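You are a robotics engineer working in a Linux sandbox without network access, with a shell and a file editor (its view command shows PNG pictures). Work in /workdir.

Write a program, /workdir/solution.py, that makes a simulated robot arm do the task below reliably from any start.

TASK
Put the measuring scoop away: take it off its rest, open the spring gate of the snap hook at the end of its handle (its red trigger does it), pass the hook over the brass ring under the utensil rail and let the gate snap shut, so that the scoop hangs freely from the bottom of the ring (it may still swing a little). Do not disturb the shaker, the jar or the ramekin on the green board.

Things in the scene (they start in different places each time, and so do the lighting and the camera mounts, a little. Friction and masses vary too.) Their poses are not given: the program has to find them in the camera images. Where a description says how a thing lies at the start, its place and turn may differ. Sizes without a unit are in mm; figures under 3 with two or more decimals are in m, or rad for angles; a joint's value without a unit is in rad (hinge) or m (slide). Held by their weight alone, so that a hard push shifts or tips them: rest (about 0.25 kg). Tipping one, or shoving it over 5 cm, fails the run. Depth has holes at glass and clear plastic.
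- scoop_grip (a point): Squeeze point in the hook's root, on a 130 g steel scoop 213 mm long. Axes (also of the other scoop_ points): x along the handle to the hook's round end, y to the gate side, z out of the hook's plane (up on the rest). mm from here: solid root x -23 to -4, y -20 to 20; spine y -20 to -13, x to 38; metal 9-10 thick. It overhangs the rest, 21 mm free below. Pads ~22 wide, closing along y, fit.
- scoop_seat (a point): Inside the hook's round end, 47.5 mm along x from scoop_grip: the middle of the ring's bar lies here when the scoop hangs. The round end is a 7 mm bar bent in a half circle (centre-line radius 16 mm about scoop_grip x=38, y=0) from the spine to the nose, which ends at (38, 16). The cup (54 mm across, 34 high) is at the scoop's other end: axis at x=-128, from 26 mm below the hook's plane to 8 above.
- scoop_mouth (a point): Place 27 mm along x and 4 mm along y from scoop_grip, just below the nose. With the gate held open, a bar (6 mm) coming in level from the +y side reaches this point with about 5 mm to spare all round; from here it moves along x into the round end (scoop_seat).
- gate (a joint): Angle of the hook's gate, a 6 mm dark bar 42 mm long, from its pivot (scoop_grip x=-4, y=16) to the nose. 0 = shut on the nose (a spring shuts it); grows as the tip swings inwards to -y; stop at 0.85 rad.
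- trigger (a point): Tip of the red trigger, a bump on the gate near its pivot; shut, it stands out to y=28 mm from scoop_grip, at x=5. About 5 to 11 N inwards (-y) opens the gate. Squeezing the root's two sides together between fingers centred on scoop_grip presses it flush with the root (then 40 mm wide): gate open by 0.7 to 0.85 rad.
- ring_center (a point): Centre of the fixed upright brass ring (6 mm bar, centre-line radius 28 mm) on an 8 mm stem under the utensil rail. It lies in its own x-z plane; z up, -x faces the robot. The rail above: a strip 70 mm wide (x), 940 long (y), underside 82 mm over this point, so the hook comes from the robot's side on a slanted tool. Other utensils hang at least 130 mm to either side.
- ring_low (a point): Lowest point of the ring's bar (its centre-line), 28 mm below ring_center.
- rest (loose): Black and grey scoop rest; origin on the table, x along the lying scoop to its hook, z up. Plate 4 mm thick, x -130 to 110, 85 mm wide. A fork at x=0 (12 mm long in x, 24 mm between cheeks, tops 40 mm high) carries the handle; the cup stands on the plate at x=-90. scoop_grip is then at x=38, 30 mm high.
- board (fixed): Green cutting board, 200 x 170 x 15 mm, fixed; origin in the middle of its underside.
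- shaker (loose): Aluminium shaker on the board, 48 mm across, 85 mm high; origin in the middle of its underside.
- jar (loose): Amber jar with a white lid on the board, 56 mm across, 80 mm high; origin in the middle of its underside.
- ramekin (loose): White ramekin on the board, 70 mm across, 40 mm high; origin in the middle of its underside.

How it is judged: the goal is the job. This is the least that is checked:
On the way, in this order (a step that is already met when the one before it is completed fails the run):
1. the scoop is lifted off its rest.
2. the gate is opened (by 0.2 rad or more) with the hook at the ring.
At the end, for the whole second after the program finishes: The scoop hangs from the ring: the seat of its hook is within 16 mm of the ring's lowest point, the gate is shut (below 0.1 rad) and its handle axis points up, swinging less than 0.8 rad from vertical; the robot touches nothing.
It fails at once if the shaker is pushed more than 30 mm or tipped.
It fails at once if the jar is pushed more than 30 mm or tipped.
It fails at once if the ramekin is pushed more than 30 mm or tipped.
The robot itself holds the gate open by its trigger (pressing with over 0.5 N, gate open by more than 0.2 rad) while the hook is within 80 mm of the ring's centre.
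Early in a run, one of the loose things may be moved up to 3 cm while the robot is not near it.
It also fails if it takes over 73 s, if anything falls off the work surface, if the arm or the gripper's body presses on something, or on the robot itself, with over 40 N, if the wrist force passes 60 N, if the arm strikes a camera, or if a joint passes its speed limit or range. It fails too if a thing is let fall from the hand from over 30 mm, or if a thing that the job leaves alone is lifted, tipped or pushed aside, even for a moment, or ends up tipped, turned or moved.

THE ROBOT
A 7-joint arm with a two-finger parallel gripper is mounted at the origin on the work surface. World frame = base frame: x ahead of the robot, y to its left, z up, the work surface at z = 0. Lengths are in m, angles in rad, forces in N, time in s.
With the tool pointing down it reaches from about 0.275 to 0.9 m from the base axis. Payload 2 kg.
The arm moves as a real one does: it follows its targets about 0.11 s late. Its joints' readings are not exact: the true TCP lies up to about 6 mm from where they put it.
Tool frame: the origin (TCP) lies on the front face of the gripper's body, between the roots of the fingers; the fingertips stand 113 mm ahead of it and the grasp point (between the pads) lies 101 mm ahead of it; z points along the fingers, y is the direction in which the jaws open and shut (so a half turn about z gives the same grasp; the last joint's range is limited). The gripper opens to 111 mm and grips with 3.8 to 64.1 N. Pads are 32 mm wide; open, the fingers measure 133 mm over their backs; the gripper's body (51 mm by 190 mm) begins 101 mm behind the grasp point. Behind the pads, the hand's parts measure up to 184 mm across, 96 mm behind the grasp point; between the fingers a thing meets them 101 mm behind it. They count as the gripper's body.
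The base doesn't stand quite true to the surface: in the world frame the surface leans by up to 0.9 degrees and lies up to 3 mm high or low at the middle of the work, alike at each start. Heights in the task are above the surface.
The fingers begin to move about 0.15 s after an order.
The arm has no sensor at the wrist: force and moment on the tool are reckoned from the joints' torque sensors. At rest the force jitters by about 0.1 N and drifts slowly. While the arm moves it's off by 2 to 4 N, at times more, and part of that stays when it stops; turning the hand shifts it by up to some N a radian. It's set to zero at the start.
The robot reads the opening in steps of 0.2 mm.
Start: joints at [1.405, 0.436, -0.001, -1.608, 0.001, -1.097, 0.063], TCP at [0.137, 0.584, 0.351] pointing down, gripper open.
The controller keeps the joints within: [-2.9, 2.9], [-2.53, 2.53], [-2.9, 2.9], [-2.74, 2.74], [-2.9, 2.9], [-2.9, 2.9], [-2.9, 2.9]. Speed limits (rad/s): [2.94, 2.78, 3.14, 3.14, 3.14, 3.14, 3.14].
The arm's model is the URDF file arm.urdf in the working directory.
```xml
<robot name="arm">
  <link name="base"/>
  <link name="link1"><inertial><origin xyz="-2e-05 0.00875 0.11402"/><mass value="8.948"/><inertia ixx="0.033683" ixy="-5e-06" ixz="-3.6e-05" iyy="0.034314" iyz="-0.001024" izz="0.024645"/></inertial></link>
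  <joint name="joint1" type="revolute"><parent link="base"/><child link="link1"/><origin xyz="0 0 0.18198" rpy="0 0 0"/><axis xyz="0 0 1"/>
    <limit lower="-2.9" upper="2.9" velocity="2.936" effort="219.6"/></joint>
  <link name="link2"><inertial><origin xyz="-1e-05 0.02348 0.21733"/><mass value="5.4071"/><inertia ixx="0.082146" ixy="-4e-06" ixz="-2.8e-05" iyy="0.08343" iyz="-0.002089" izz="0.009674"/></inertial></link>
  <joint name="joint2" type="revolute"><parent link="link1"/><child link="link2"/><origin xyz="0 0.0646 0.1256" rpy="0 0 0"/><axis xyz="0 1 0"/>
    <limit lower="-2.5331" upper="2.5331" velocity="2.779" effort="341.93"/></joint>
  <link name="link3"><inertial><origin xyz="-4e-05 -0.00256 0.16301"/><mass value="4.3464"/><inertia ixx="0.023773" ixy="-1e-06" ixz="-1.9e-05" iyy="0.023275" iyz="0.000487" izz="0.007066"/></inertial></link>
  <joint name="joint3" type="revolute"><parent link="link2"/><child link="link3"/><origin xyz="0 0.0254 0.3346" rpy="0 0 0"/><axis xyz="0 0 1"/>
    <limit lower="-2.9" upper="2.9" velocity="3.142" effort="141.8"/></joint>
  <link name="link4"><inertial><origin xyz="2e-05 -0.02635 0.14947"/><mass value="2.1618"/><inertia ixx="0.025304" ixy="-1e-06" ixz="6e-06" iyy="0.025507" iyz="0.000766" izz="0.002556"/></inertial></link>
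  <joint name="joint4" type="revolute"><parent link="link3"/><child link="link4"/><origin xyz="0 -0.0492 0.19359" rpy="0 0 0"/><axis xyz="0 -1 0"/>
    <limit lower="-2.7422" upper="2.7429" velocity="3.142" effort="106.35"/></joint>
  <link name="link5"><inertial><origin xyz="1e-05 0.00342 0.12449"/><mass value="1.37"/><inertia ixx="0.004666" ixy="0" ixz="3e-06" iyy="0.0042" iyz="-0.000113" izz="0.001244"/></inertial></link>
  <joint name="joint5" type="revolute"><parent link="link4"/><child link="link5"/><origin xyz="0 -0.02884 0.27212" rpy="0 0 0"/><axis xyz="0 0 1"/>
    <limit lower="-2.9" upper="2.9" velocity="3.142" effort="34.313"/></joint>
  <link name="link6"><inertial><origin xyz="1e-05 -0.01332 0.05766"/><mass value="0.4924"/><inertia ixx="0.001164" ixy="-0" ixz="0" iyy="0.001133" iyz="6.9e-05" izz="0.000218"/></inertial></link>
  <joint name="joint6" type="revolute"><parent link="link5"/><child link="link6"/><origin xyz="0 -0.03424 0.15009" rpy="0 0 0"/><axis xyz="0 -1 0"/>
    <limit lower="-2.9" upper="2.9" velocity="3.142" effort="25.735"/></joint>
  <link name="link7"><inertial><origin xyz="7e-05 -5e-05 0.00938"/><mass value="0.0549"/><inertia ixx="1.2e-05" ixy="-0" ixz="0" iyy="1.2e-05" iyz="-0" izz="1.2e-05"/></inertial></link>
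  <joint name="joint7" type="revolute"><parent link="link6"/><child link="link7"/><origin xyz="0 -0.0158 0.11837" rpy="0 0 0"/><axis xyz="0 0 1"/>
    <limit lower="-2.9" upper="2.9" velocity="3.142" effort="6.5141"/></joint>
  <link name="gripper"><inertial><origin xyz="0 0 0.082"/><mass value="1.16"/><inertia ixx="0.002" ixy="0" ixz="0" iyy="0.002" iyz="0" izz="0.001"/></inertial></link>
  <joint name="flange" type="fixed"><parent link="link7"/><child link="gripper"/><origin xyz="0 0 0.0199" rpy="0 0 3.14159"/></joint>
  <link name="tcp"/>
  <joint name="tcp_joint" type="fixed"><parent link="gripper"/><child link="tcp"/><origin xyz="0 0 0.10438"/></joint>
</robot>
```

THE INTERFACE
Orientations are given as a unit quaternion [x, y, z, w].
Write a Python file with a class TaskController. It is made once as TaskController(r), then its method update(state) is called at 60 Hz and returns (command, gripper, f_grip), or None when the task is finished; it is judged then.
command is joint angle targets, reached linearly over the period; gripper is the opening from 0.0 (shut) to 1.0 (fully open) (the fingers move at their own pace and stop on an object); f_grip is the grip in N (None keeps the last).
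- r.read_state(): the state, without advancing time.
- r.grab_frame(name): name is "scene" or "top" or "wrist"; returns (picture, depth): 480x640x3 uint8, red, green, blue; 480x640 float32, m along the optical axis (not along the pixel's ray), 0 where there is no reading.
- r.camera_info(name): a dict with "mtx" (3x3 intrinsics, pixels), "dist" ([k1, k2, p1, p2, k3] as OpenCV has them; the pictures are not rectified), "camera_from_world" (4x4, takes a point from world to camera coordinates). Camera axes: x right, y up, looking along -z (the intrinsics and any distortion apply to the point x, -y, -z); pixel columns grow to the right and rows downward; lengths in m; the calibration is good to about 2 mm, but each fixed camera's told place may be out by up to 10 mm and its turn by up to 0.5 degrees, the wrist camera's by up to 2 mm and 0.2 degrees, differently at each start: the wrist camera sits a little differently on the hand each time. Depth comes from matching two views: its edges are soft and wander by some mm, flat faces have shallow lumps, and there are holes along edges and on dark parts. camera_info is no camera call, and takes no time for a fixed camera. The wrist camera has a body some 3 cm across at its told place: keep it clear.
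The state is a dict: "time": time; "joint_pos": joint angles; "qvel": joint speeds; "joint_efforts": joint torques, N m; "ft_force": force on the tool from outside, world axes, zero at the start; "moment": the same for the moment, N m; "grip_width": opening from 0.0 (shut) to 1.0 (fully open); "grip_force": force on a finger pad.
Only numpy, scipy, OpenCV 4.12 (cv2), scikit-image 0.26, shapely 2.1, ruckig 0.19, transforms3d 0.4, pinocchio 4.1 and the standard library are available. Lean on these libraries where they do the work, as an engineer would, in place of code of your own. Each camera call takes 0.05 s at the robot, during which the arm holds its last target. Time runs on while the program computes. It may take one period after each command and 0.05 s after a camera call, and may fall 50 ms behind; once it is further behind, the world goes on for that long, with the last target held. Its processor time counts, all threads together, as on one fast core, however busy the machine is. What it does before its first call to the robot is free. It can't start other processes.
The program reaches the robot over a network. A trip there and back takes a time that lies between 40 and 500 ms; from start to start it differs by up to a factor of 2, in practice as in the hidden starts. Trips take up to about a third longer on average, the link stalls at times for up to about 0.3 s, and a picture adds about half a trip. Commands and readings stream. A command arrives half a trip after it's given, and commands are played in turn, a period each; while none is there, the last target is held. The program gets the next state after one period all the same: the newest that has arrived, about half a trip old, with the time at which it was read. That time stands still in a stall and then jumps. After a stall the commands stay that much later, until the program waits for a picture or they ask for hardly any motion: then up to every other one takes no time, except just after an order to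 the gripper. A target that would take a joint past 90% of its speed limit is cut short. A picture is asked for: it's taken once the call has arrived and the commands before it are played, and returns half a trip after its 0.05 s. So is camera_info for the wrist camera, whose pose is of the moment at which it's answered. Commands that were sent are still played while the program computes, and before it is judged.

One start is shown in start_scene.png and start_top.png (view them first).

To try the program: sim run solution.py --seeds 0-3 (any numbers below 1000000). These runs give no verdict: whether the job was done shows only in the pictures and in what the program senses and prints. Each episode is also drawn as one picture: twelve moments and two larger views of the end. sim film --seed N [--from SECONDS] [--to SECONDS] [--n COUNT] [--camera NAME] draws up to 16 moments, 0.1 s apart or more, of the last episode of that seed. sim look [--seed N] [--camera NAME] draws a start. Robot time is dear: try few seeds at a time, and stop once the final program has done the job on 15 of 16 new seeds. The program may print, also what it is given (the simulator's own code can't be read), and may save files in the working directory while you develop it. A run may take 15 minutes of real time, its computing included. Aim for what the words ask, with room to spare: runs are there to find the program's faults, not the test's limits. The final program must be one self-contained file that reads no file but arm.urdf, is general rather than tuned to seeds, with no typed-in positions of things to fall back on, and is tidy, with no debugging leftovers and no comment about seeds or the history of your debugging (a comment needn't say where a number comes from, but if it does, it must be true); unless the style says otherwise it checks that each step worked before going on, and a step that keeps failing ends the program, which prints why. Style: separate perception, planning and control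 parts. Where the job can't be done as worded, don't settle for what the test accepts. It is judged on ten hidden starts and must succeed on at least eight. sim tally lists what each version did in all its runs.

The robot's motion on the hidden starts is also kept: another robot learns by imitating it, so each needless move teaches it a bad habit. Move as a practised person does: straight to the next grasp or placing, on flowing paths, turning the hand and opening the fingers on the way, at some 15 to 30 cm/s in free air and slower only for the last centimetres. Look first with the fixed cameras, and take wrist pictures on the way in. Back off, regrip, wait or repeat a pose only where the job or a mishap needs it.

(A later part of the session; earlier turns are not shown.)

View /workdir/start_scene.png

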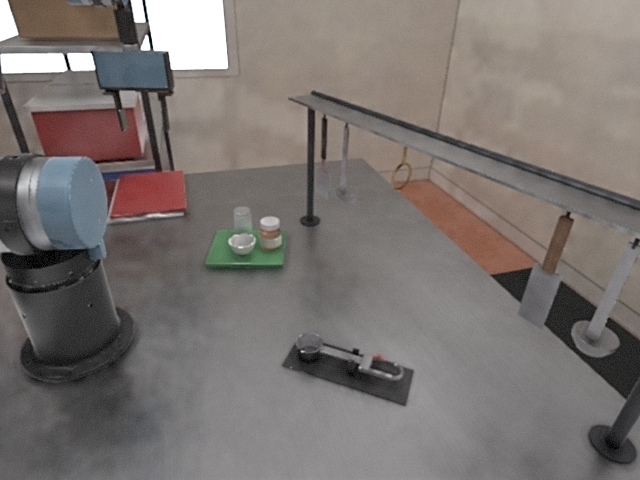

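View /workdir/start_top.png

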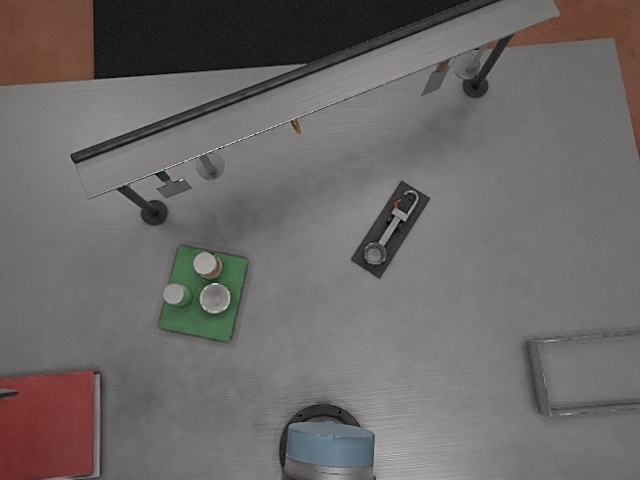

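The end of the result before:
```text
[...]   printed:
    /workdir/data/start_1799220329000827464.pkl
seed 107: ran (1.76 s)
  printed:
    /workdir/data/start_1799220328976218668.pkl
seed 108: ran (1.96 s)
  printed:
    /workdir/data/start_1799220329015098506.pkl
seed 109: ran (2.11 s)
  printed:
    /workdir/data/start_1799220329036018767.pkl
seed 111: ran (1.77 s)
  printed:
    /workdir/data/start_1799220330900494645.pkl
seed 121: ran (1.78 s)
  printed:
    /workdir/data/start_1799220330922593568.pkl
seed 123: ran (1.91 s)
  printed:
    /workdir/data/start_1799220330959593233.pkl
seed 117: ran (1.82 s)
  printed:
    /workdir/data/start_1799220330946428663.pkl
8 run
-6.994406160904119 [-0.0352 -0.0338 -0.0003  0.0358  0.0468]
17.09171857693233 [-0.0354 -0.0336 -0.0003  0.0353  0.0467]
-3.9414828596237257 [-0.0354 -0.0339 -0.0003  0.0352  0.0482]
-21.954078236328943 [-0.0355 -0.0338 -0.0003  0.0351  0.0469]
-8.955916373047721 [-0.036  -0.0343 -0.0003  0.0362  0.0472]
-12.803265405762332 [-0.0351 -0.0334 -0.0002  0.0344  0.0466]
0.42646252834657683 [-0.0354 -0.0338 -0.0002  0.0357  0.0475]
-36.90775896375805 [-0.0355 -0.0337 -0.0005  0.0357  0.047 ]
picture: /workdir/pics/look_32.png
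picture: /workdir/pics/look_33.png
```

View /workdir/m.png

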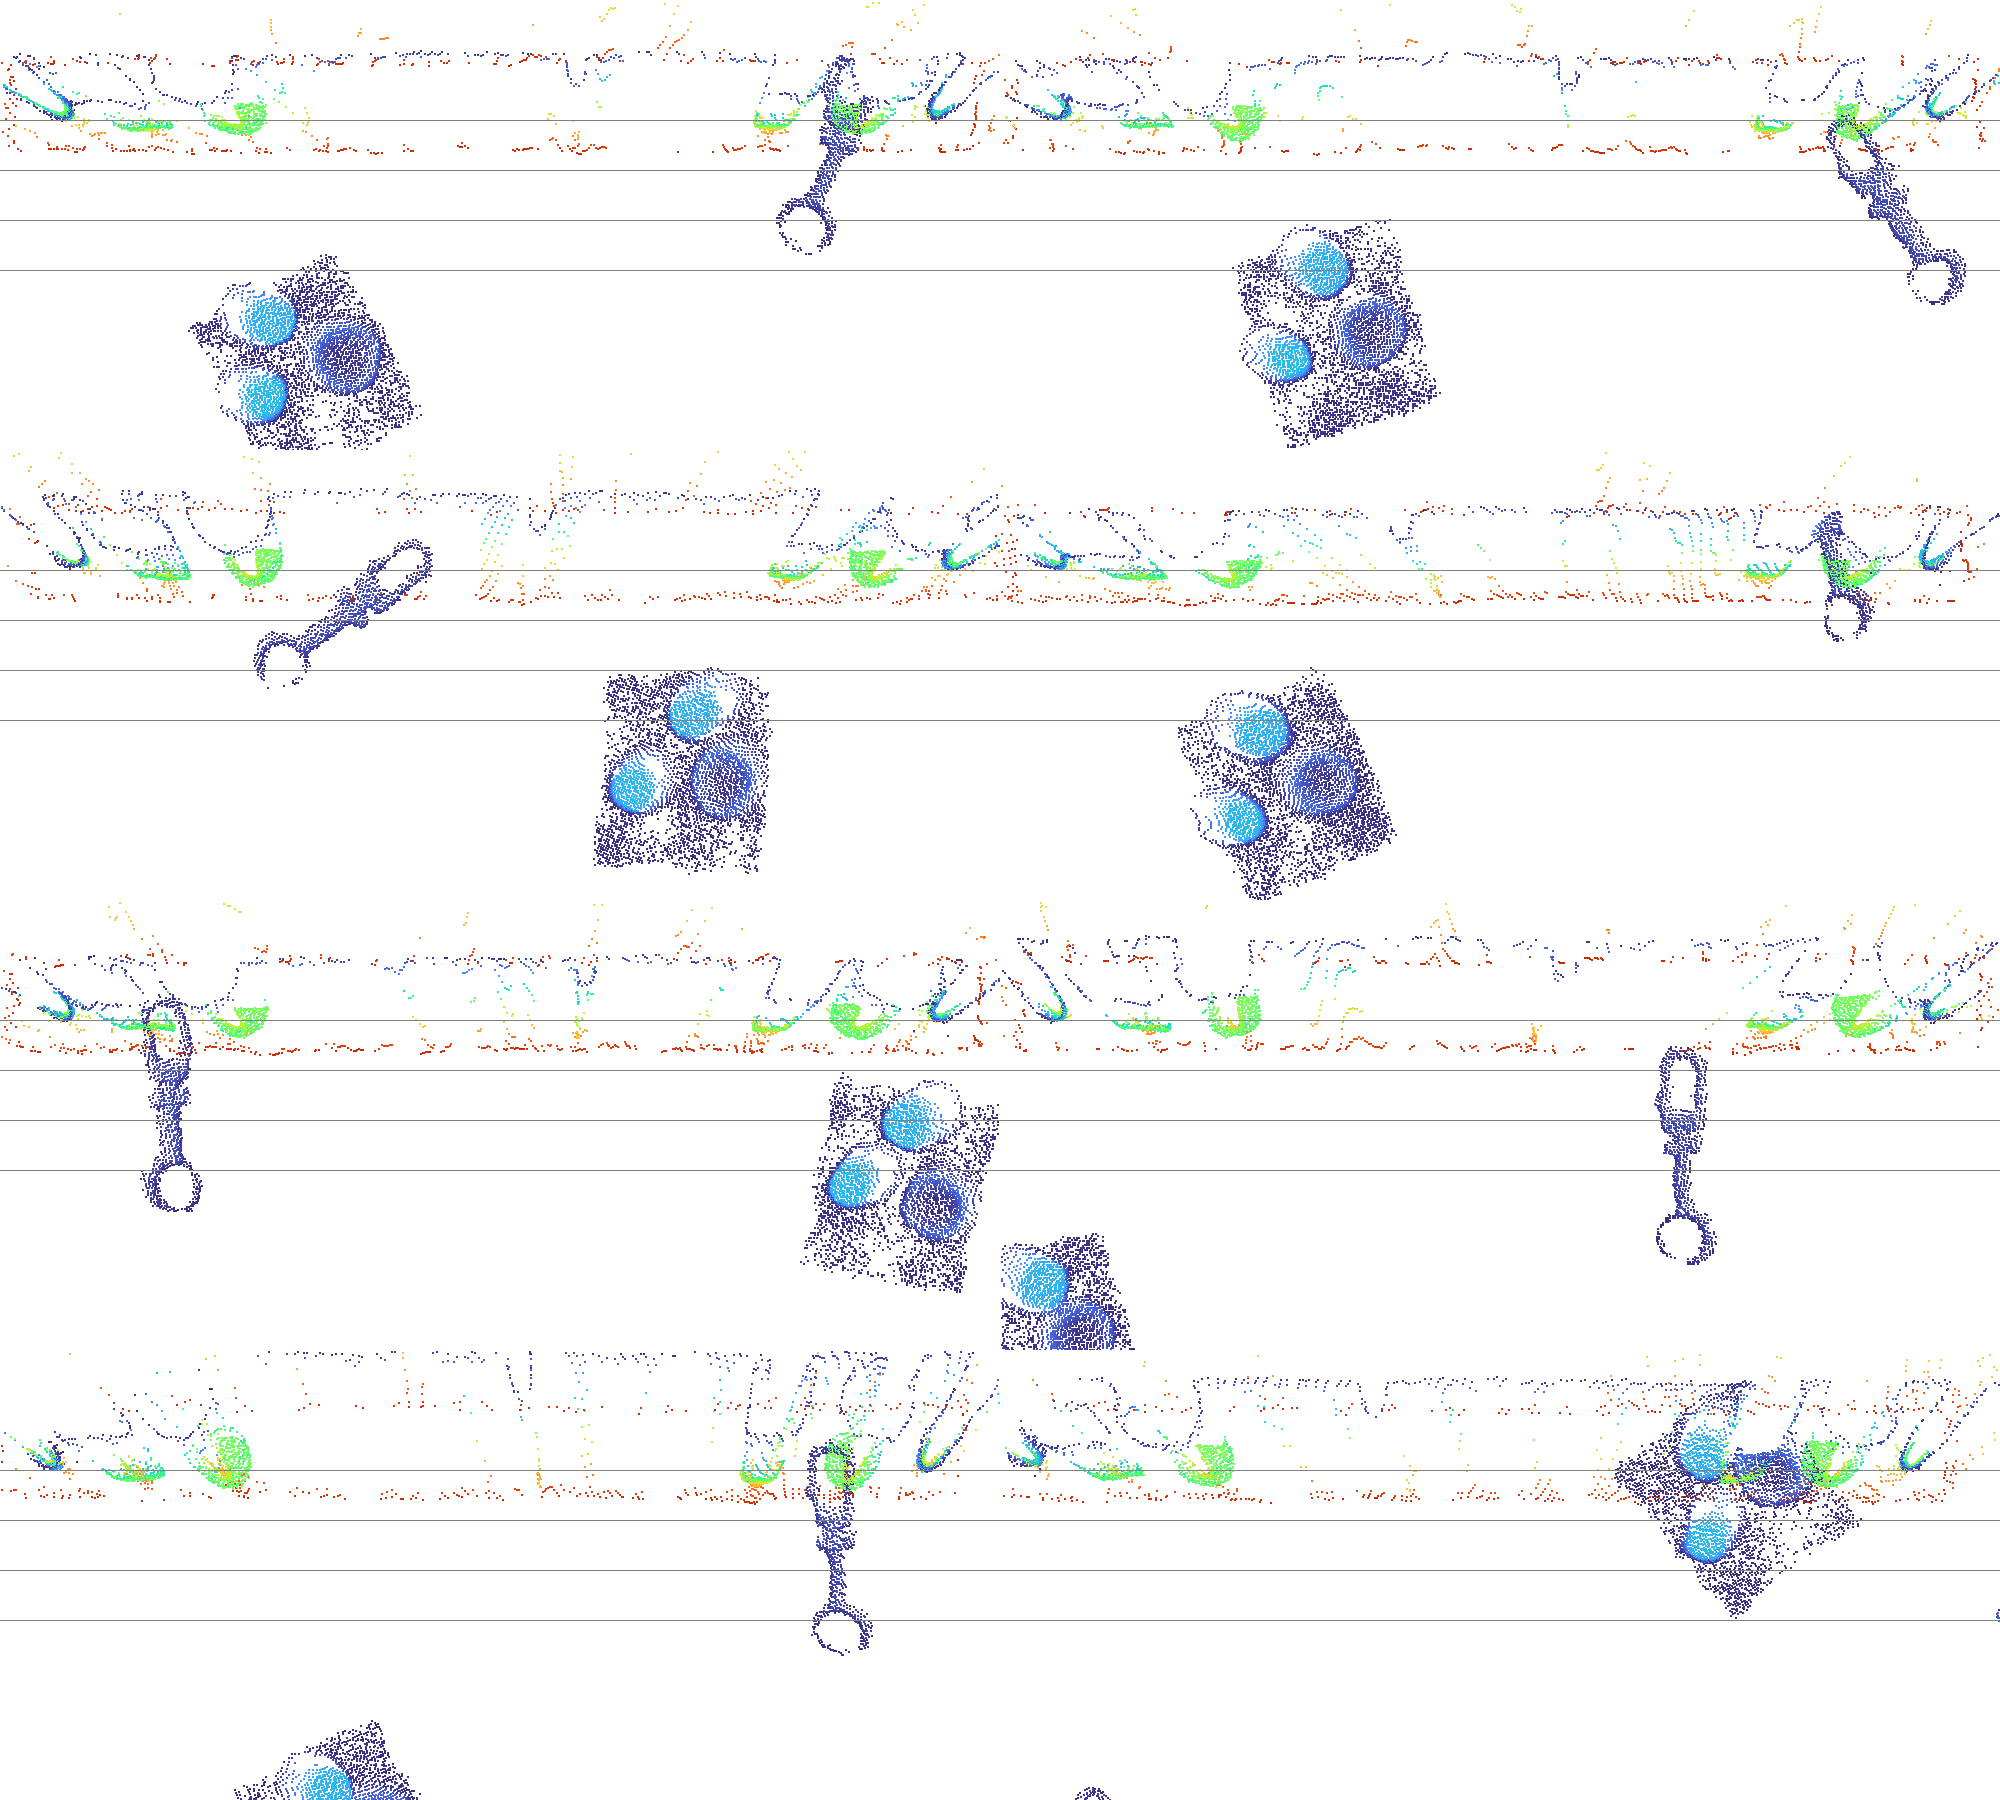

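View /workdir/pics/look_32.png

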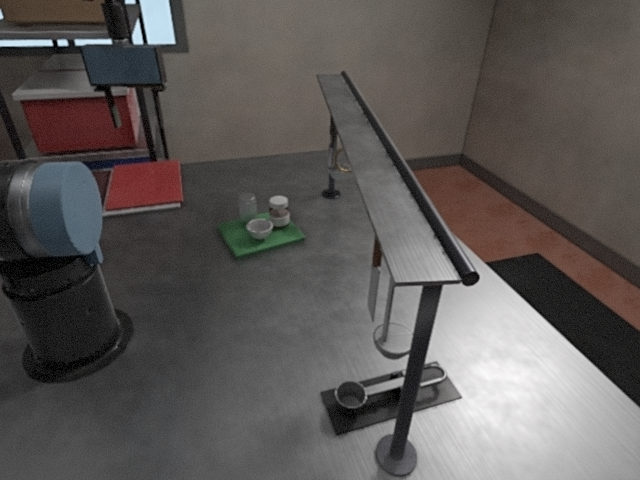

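```bash
cd /workdir/dev; cat > p0_head.py <<'E'
"""Hang the measuring scoop by its snap hook on the brass ring under the utensil rail.

Perception finds the things in the top camera's picture and refines them with the wrist
camera; planning chooses the hand's slant at the scoop and at the ring and lays smooth paths
clear of the rail and the board; control runs the steps and checks each of them.

Lengths are in m, angles in rad. Poses are 4x4 matrices; `a_in_b` is the pose of a in frame b.
"""
import os
from dataclasses import dataclass

import cv2
import numpy as np
import pinocchio as pin
import ruckig
from scipy import ndimage
from scipy.interpolate import BSpline, CubicSpline
from scipy.optimize import least_squares
from scipy.spatial.transform import Rotation

cv2.setNumThreads(1)

PERIOD = 1 / 60

# The scoop, in the frame of its squeeze point: x to the hook, y to the gate, z out of its plane.
GRIP_HEIGHT = 0.030
ROOT_WIDTH = 0.040
BEND_X, BEND_RADIUS, HOOK_BAR = 0.038, 0.016, 0.0035
APEX = np.array([BEND_X + BEND_RADIUS, 0.0, 0.0])
CUP_X, CUP_RADIUS = -0.128, 0.027
FORK_X = -0.038

# The ring, in the frame of its centre: x away from the robot, y along the rail, z up.
RING_RADIUS, RING_BAR = 0.028, 0.003
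RING_UNDER_RAIL = 0.085
RAIL_HALF_WIDTH, RAIL_HALF_LENGTH = 0.035, 0.47

# The gripper, in the tool frame.
FULL_OPENING = 0.111
PAD_CENTRE, PAD_HALF_WIDTH, PAD_OVERHANG = 0.101, 0.016, 0.012


class StepFailed(Exception):
    """A step of the job did not work; the message says why."""


def pose(position=(0.0, 0.0, 0.0), yaw=0.0, pitch=0.0):
    """Pose at `position`, turned by `yaw` about z and then by `pitch` about its own y."""
    matrix = np.eye(4)
    matrix[:3, :3] = pin.rpy.rpyToMatrix(0.0, float(pitch), float(yaw))
    matrix[:3, 3] = position
    return matrix


def shifted(matrix, offset):
    """The pose moved by `offset`, given in the frame that the pose is expressed in."""
    return pose(offset) @ matrix


def transform(matrix, points):
    return np.asarray(points) @ matrix[:3, :3].T + matrix[:3, 3]


def heading(matrix):
    return np.arctan2(matrix[1, 0], matrix[0, 0])


inverse = np.linalg.inv

E
cat > p1_perc.py <<'E'

# ---------------------------------------------------------------------------- perception


class View:
    """One colour and depth picture, with the pose of the camera that took it."""

    def __init__(self, frame, info, camera_in_world):
        self.colour, self.depth = frame
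        self.matrix, self.distortion = np.asarray(info["mtx"], float), np.asarray(info["dist"], float)
        self.camera = camera_in_world @ np.diag([1.0, -1.0, -1.0, 1.0])
        self.from_world = inverse(self.camera)

    def project(self, points):
        """Pixels (column, row) of world points."""
        local = transform(self.from_world, points)
        ideal = local[..., :2] / local[..., 2:]
        k1, k2, _, _, k3 = self.distortion
        r2 = (ideal ** 2).sum(-1, keepdims=True)
        return ideal * (1 + r2 * (k1 + r2 * (k2 + r2 * k3))) * self.matrix.diagonal()[:2] + self.matrix[:2, 2]

    def cloud(self, step=1):
        """World point of every `step`th pixel; NaN where there is no depth."""
        depth = self.depth[::step, ::step].astype(float)
        depth[depth <= 0] = np.nan
        rays = cv2.initInverseRectificationMap(
            self.matrix, self.distortion, None, np.eye(3), self.depth.shape[::-1], cv2.CV_32FC2)[0][::step, ::step]
        return transform(self.camera, np.dstack([rays * depth[..., None], depth]))


def sample(image, pixels, outside=0.0):
    """Bilinear samples of a float32 image at pixels of shape (rows, columns, 2)."""
    return cv2.remap(image, pixels.astype(np.float32), None, cv2.INTER_LINEAR, borderValue=outside)


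class Table:
    """The work surface as one camera sees it: a plane z = a x + b y + c."""

    def __init__(self, cloud):
        points = cloud.reshape(-1, 3)
        points = points[np.abs(points[:, 2]) < 0.03]
        if len(points) < 500:
            raise StepFailed("the work surface is not in the picture")
        points = points[::len(points) // 5000 + 1]
        self.plane = np.array([0.0, 0.0, np.median(points[:, 2])])
        for tolerance in (0.012, 0.006, 0.003, 0.002):
            near = points[np.abs(self.height(points)) < tolerance]
            self.plane = np.linalg.lstsq(np.c_[near[:, :2], np.ones(len(near))], near[:, 2], rcond=None)[0]

    def height(self, points):
        return points[..., 2] - points[..., :2] @ self.plane[:2] - self.plane[2]

    def frame(self, x, y, yaw, height):
        """Pose parallel to the surface, `height` above it."""
        lean = pose((x, y, self.plane @ (x, y, 1.0) + height))
        lean[:3, :3] = pin.exp3(np.array([self.plane[1], -self.plane[0], 0.0]))
        return lean @ pose(yaw=yaw)


@dataclass
class Box:
    """An upright box."""
    centre: np.ndarray
    half: np.ndarray
    yaw: float

    @classmethod
    def between(cls, frame, low, high):
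        low, high = np.asarray(low), np.asarray(high)
        return cls(transform(frame, (low + high) / 2), (high - low) / 2, heading(frame))


def blobs(mask, least):
    """Masks of the connected parts of `mask` that have at least `least` pixels, largest first."""
    _, labels, stats, _ = cv2.connectedComponentsWithStats(mask.astype(np.uint8))
    areas = stats[1:, cv2.CC_STAT_AREA]
    return [labels == i + 1 for i in np.argsort(-areas) if areas[i] >= least]


def find_rail(cloud, height, table):
    """Frame in the middle of the rail's top face, x away from the robot."""
    raised = blobs((height > 0.25) & (cloud[..., 0] > 0.25), 3000)
    if not raised:
        raise StepFailed("the utensil rail was not found")
    level = np.median(height[raised[0]])
    face = cloud[raised[0] & (np.abs(height - level) < 0.004)][:, :2]
    middle = face.mean(0)
    across = np.linalg.eigh(np.cov(face.T))[1][:, 0]
    across *= np.sign(across @ middle)
    return table.frame(*middle, np.arctan2(across[1], across[0]), level)


def find_ring(view, rail):
    """Ring frame, from the thin brass-coloured arc that shows in front of the rail."""
    rgb = view.colour.astype(np.float32)
    brass = ((rgb[..., 0] + rgb[..., 1]) / 2 - rgb[..., 2]) / (rgb.mean(-1) + 30)
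    angles = np.radians(np.arange(35, 100, 5))
    arc = RING_RADIUS * np.c_[-np.sin(angles), 0 * angles, -np.cos(angles)] - (0, 0, RING_UNDER_RAIL)
    along = np.arange(-RAIL_HALF_LENGTH, RAIL_HALF_LENGTH, 0.001)
    points = transform(rail, arc[None] + along[:, None, None] * (0, 1, 0))
    profile = ndimage.uniform_filter1d(sample(brass, view.project(points)).mean(1), 5)
    ridge = profile - np.maximum(np.roll(profile, 11), np.roll(profile, -11))
    best = np.argmax(ridge)
    if ridge[best] < 0.03:
        raise StepFailed("the brass ring was not found")
    return pose(transform(rail, (0.0, along[best], -RING_UNDER_RAIL)), heading(rail))


def scoop_pattern():
    """Points (x, y) on the scoop as seen from above, and points on a band around it."""
    grid = np.mgrid[-0.18:0.085:0.001, -0.05:0.05:0.001].transpose(1, 2, 0)
    x, y = grid[..., 0], grid[..., 1]
    from_cup = np.hypot(x - CUP_X, y)
    from_slot = np.hypot(x - np.clip(x, 0.0, BEND_X), y)
    handle = (x > CUP_X + CUP_RADIUS) & (x < 0) & (np.abs(y) < 0.006)
    root = (x > -0.023) & (x < -0.004) & (np.abs(y) < 0.019)
    hook = (x > -0.005) & (np.abs(from_slot - BEND_RADIUS) < 0.003)
    solid = (np.abs(from_cup - 0.025) < 0.003) | handle | root | hook
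    away = ndimage.distance_transform_edt(~ndimage.binary_fill_holes(solid))
    band = (away > 7) & (away < 16) & (np.abs(x - FORK_X) > 0.012)
    return grid[::4, ::4][solid[::4, ::4]], grid[::6, ::6][band[::6, ::6]]


class ScoopMatcher:
    """Scores places (x, y, yaw) of the lying scoop against the heights in a depth picture."""

    SOLID, BAND = scoop_pattern()

    def __init__(self, view, height, table, fringe):
        self.view, self.table = view, table
        tall = cv2.dilate((height > 0.06).astype(np.uint8), np.ones((fringe, fringe), np.uint8))
        seen = np.isfinite(height) & (tall == 0)
        raised = np.where(seen, np.clip((height - 0.007) / 0.014, 0, 1), 0)
        self.field = np.dstack([raised, seen]).astype(np.float32)

    def raised_share(self, places, pattern):
        """For each place: the share of the pattern's seen points that are raised, and the share seen."""
        turn = np.exp(1j * places[:, 2:])
        flat = places[:, :1] + 1j * places[:, 1:2] + turn * (pattern[:, 0] + 1j * pattern[:, 1])
        points = np.dstack([flat.real, flat.imag, np.zeros(flat.shape)])
        points[..., 2] = GRIP_HEIGHT + 0.004 - self.table.height(points)
        raised, seen = sample(self.field, self.view.project(points)).mean(1).T
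        return raised / (seen + 0.1), seen

    def score(self, places):
        return self.raised_share(places, self.SOLID)[0] - self.raised_share(places, self.BAND)[0]

    def search(self, place, reach, turn, rounds):
        """Best place within `reach` and `turn` of `place`, on ever finer grids, and its score."""
        for count in rounds:
            grid = np.mgrid[-1:1:count * 1j, -1:1:count * 1j, -1:1:5j].reshape(3, -1).T
            places = place + grid * (reach, reach, turn)
            scores = self.score(places)
            place = places[np.argmax(scores)]
            reach, turn = reach * 2 / (count - 1), turn / 2
        return place, scores.max()


def find_scoop(view, cloud, height, table):
    """Pose of the lying scoop in the top picture: round rims are tried as its cup."""
    matcher = ScoopMatcher(view, height, table, fringe=5)
    radius = 0.025 * view.matrix[0, 0] / view.camera[2, 3]
    distance = np.hypot(*np.mgrid[-20:21, -20:21]) - radius
    rim, around = np.abs(distance) < 1.5, (np.abs(distance) > 4) & (distance < 8)
    response = cv2.filter2D(matcher.field[..., 0], -1, rim / rim.sum() - around / around.sum())
    peaks = (response == cv2.dilate(response, np.ones((15, 15)))) & (response > 0.2) & np.isfinite(height)
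    cups = cloud[peaks][np.argsort(-response[peaks])[:6]]
    if not len(cups):
        raise StepFailed("the scoop was not found")
    yaws = np.radians(np.arange(-180, 180, 5))
    offsets = np.c_[-CUP_X * np.cos(yaws), -CUP_X * np.sin(yaws), yaws]
    places = np.vstack([offsets + (*cup[:2], 0.0) for cup in cups])
    place, score = matcher.search(places[np.argmax(matcher.score(places))], 0.012, 0.1, (7, 5))
    if score < 0.45:
        raise StepFailed("the scoop was not found")
    return table.frame(*place, GRIP_HEIGHT)


def find_standing_things(cloud, height, table, scoop):
    """Boxes around what stands on the work surface, but for the robot and the scoop's rest."""
    local = transform(inverse(scoop), cloud)
    on_rest = (np.abs(local[..., 0] + 0.048) < 0.13) & (np.abs(local[..., 1]) < 0.05)
    low = (height < 0.115) & ~on_rest & (np.hypot(cloud[..., 0], cloud[..., 1]) > 0.17)
    boxes = []
    for level in (0.01, 0.045, 0.075):
        mask = cv2.morphologyEx((low & (height > level)).astype(np.uint8), cv2.MORPH_OPEN, np.ones((4, 4)))
        for blob in blobs(mask, 120):
            top = np.percentile(height[blob], 95)
            if level < 0.07:
                top = min(top, level + 0.015)
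            (x, y), (length, width), degrees = cv2.minAreaRect(cloud[blob][:, :2].astype(np.float32))
            frame = table.frame(x, y, np.radians(degrees), 0.0)
            boxes.append(Box.between(frame, (-length / 2, -width / 2, -0.1), (length / 2, width / 2, top)))
    return boxes


def find_hanging_things(cloud, height, rail, ring):
    """Boxes around the rail and around the utensils and posts under it."""
    local = transform(inverse(rail), cloud)
    ring_y = transform(inverse(rail), ring[:3, 3])[1]
    under = ((np.abs(local[..., 0]) < 0.025) & (local[..., 2] < -0.06) & (height > 0.115)
             & (np.abs(local[..., 1] - ring_y) > 0.1))
    local = local[cv2.morphologyEx(under.astype(np.uint8), cv2.MORPH_OPEN, np.ones((3, 3))) > 0]
    local = local[np.argsort(local[:, 1])]
    length = RAIL_HALF_LENGTH + 0.05
    boxes = [Box.between(rail, (-RAIL_HALF_WIDTH, -length, -0.005), (0.2, length, 0.012))]
    for part in np.split(local, np.flatnonzero(np.diff(local[:, 1]) > 0.012) + 1):
        if len(part) >= 10:
            low, high = np.percentile(part, (1, 99), axis=0)
            reaches_down = low[2] + rail[2, 3] < 0.125
            bottom = -0.5 if reaches_down else low[2] - 0.01
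            boxes.append(Box.between(rail, (low[0], low[1] - 0.005, bottom), (0.2, high[1] + 0.005, 0.0)))
    return boxes


@dataclass
class Scene:
    """What the top camera tells about the work place."""
    scoop: np.ndarray
    ring: np.ndarray
    boxes: list


def survey(view):
    cloud = view.cloud()
    table = Table(cloud)
    height = table.height(cloud)
    rail = find_rail(cloud, height, table)
    ring = find_ring(view, rail)
    scoop = find_scoop(view, cloud, height, table)
    boxes = find_hanging_things(cloud, height, rail, ring) + find_standing_things(cloud, height, table, scoop)
    return Scene(scoop, ring, boxes)

E
cat > t1.py <<'E'
import pickle,glob,time
exec(open('p0_head.py').read()+open('p1_perc.py').read())
np.set_printoptions(precision=3,suppress=True,linewidth=160)
ims=[]
def drawbox(im,v,b,c):
    F=pose(b.centre,b.yaw); S=np.array([[i,j,k] for i in(-1,1) for j in(-1,1) for k in(-1,1)])
    P=transform(F,S*b.half); P[:,2]=np.maximum(P[:,2],0); p=v.project(P).astype(int)
    for i in range(8):
        for j in range(i):
            if (S[i]!=S[j]).sum()==1: cv2.line(im,tuple(p[i]),tuple(p[j]),c,1)
for f in sorted(glob.glob('../data/start*')):
    d=pickle.load(open(f,'rb')); t=d['top']; v=View(t[:2],t[2],inverse(t[2]['camera_from_world']))
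    t0=time.time(); s=survey(v); dt=time.time()-t0
    cl=v.cloud(); tb=Table(cl); sc=ScoopMatcher(v,tb.height(cl),tb,5).score(np.array([[*s.scoop[:2,3],heading(s.scoop)]]))
    print(round(dt,3),s.scoop[:3,3],round(np.degrees(heading(s.scoop))),sc,'ring',s.ring[:3,3],round(np.degrees(heading(s.ring))),len(s.boxes),transform(inverse(s.ring),s.scoop[:3,3]))
    print('     ',[ (round(float(transform(inverse(s.ring),b.centre)[0]-b.half[0]),3), round(float(b.centre[2]-b.half[2]),2),round(float(b.half[1]*2),3)) for b in s.boxes[1:] if b.centre[2]+b.half[2]>.3])
    im=t[0][...,::-1].copy()
    for b in s.boxes: drawbox(im,v,b,(255,0,0))
    for p in v.project(transform(s.scoop,np.c_[ScoopMatcher.SOLID,0*ScoopMatcher.SOLID[:,0]])): im[int(p[1]),int(p[0])]=(0,255,255)
    a=np.linspace(0,6.28,30)
    for p in v.project(transform(s.ring,.028*np.c_[np.sin(a),0*a,np.cos(a)])): im[int(p[1]),int(p[0])]=(0,0,255)
    ims.append(im[:400,40:600])
cv2.imwrite('../m.png',np.vstack([np.hstack(ims[k:k+4]) for k in range(0,16,4)]))
E
OMP_NUM_THREADS=1 python3 t1.py
```

View /workdir/m.png

```text
0.142 [ 0.473 -0.206  0.036] -1 [0.766] ring [0.735 0.018 0.299] 2 17 [-0.27  -0.215 -0.262]
      [(-0.015, 0.12, 0.129), (-0.013, 0.13, 0.057), (-0.013, 0.13, 0.066), (-0.008, 0.12, 0.07), (0.003, -0.12, 0.038)]
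/workdir/dev/t1.py:7: RuntimeWarning: invalid value encountered in cast
  P=transform(F,S*b.half); P[:,2]=np.maximum(P[:,2],0); p=v.project(P).astype(int)
Traceback (most recent call last):
  File "/workdir/dev/t1.py", line 18, in <module>
    for b in s.boxes: drawbox(im,v,b,(255,0,0))
                      ~~~~~~~^^^^^^^^^^^^^^^^^^
  File "/workdir/dev/t1.py", line 10, in drawbox
    if (S[i]!=S[j]).sum()==1: cv2.line(im,tuple(p[i]),tuple(p[j]),c,1)
                              ~~~~~~~~^^^^^^^^^^^^^^^^^^^^^^^^^^^^^^^^
cv2.error: OpenCV(4.12.0) :-1: error: (-5:Bad argument) in function 'line'
> Overload resolution failed:
>  - Can't parse 'pt1'. Sequence item with index 0 has a wrong type
>  - Can't parse 'pt1'. Sequence item with index 0 has a wrong type
```

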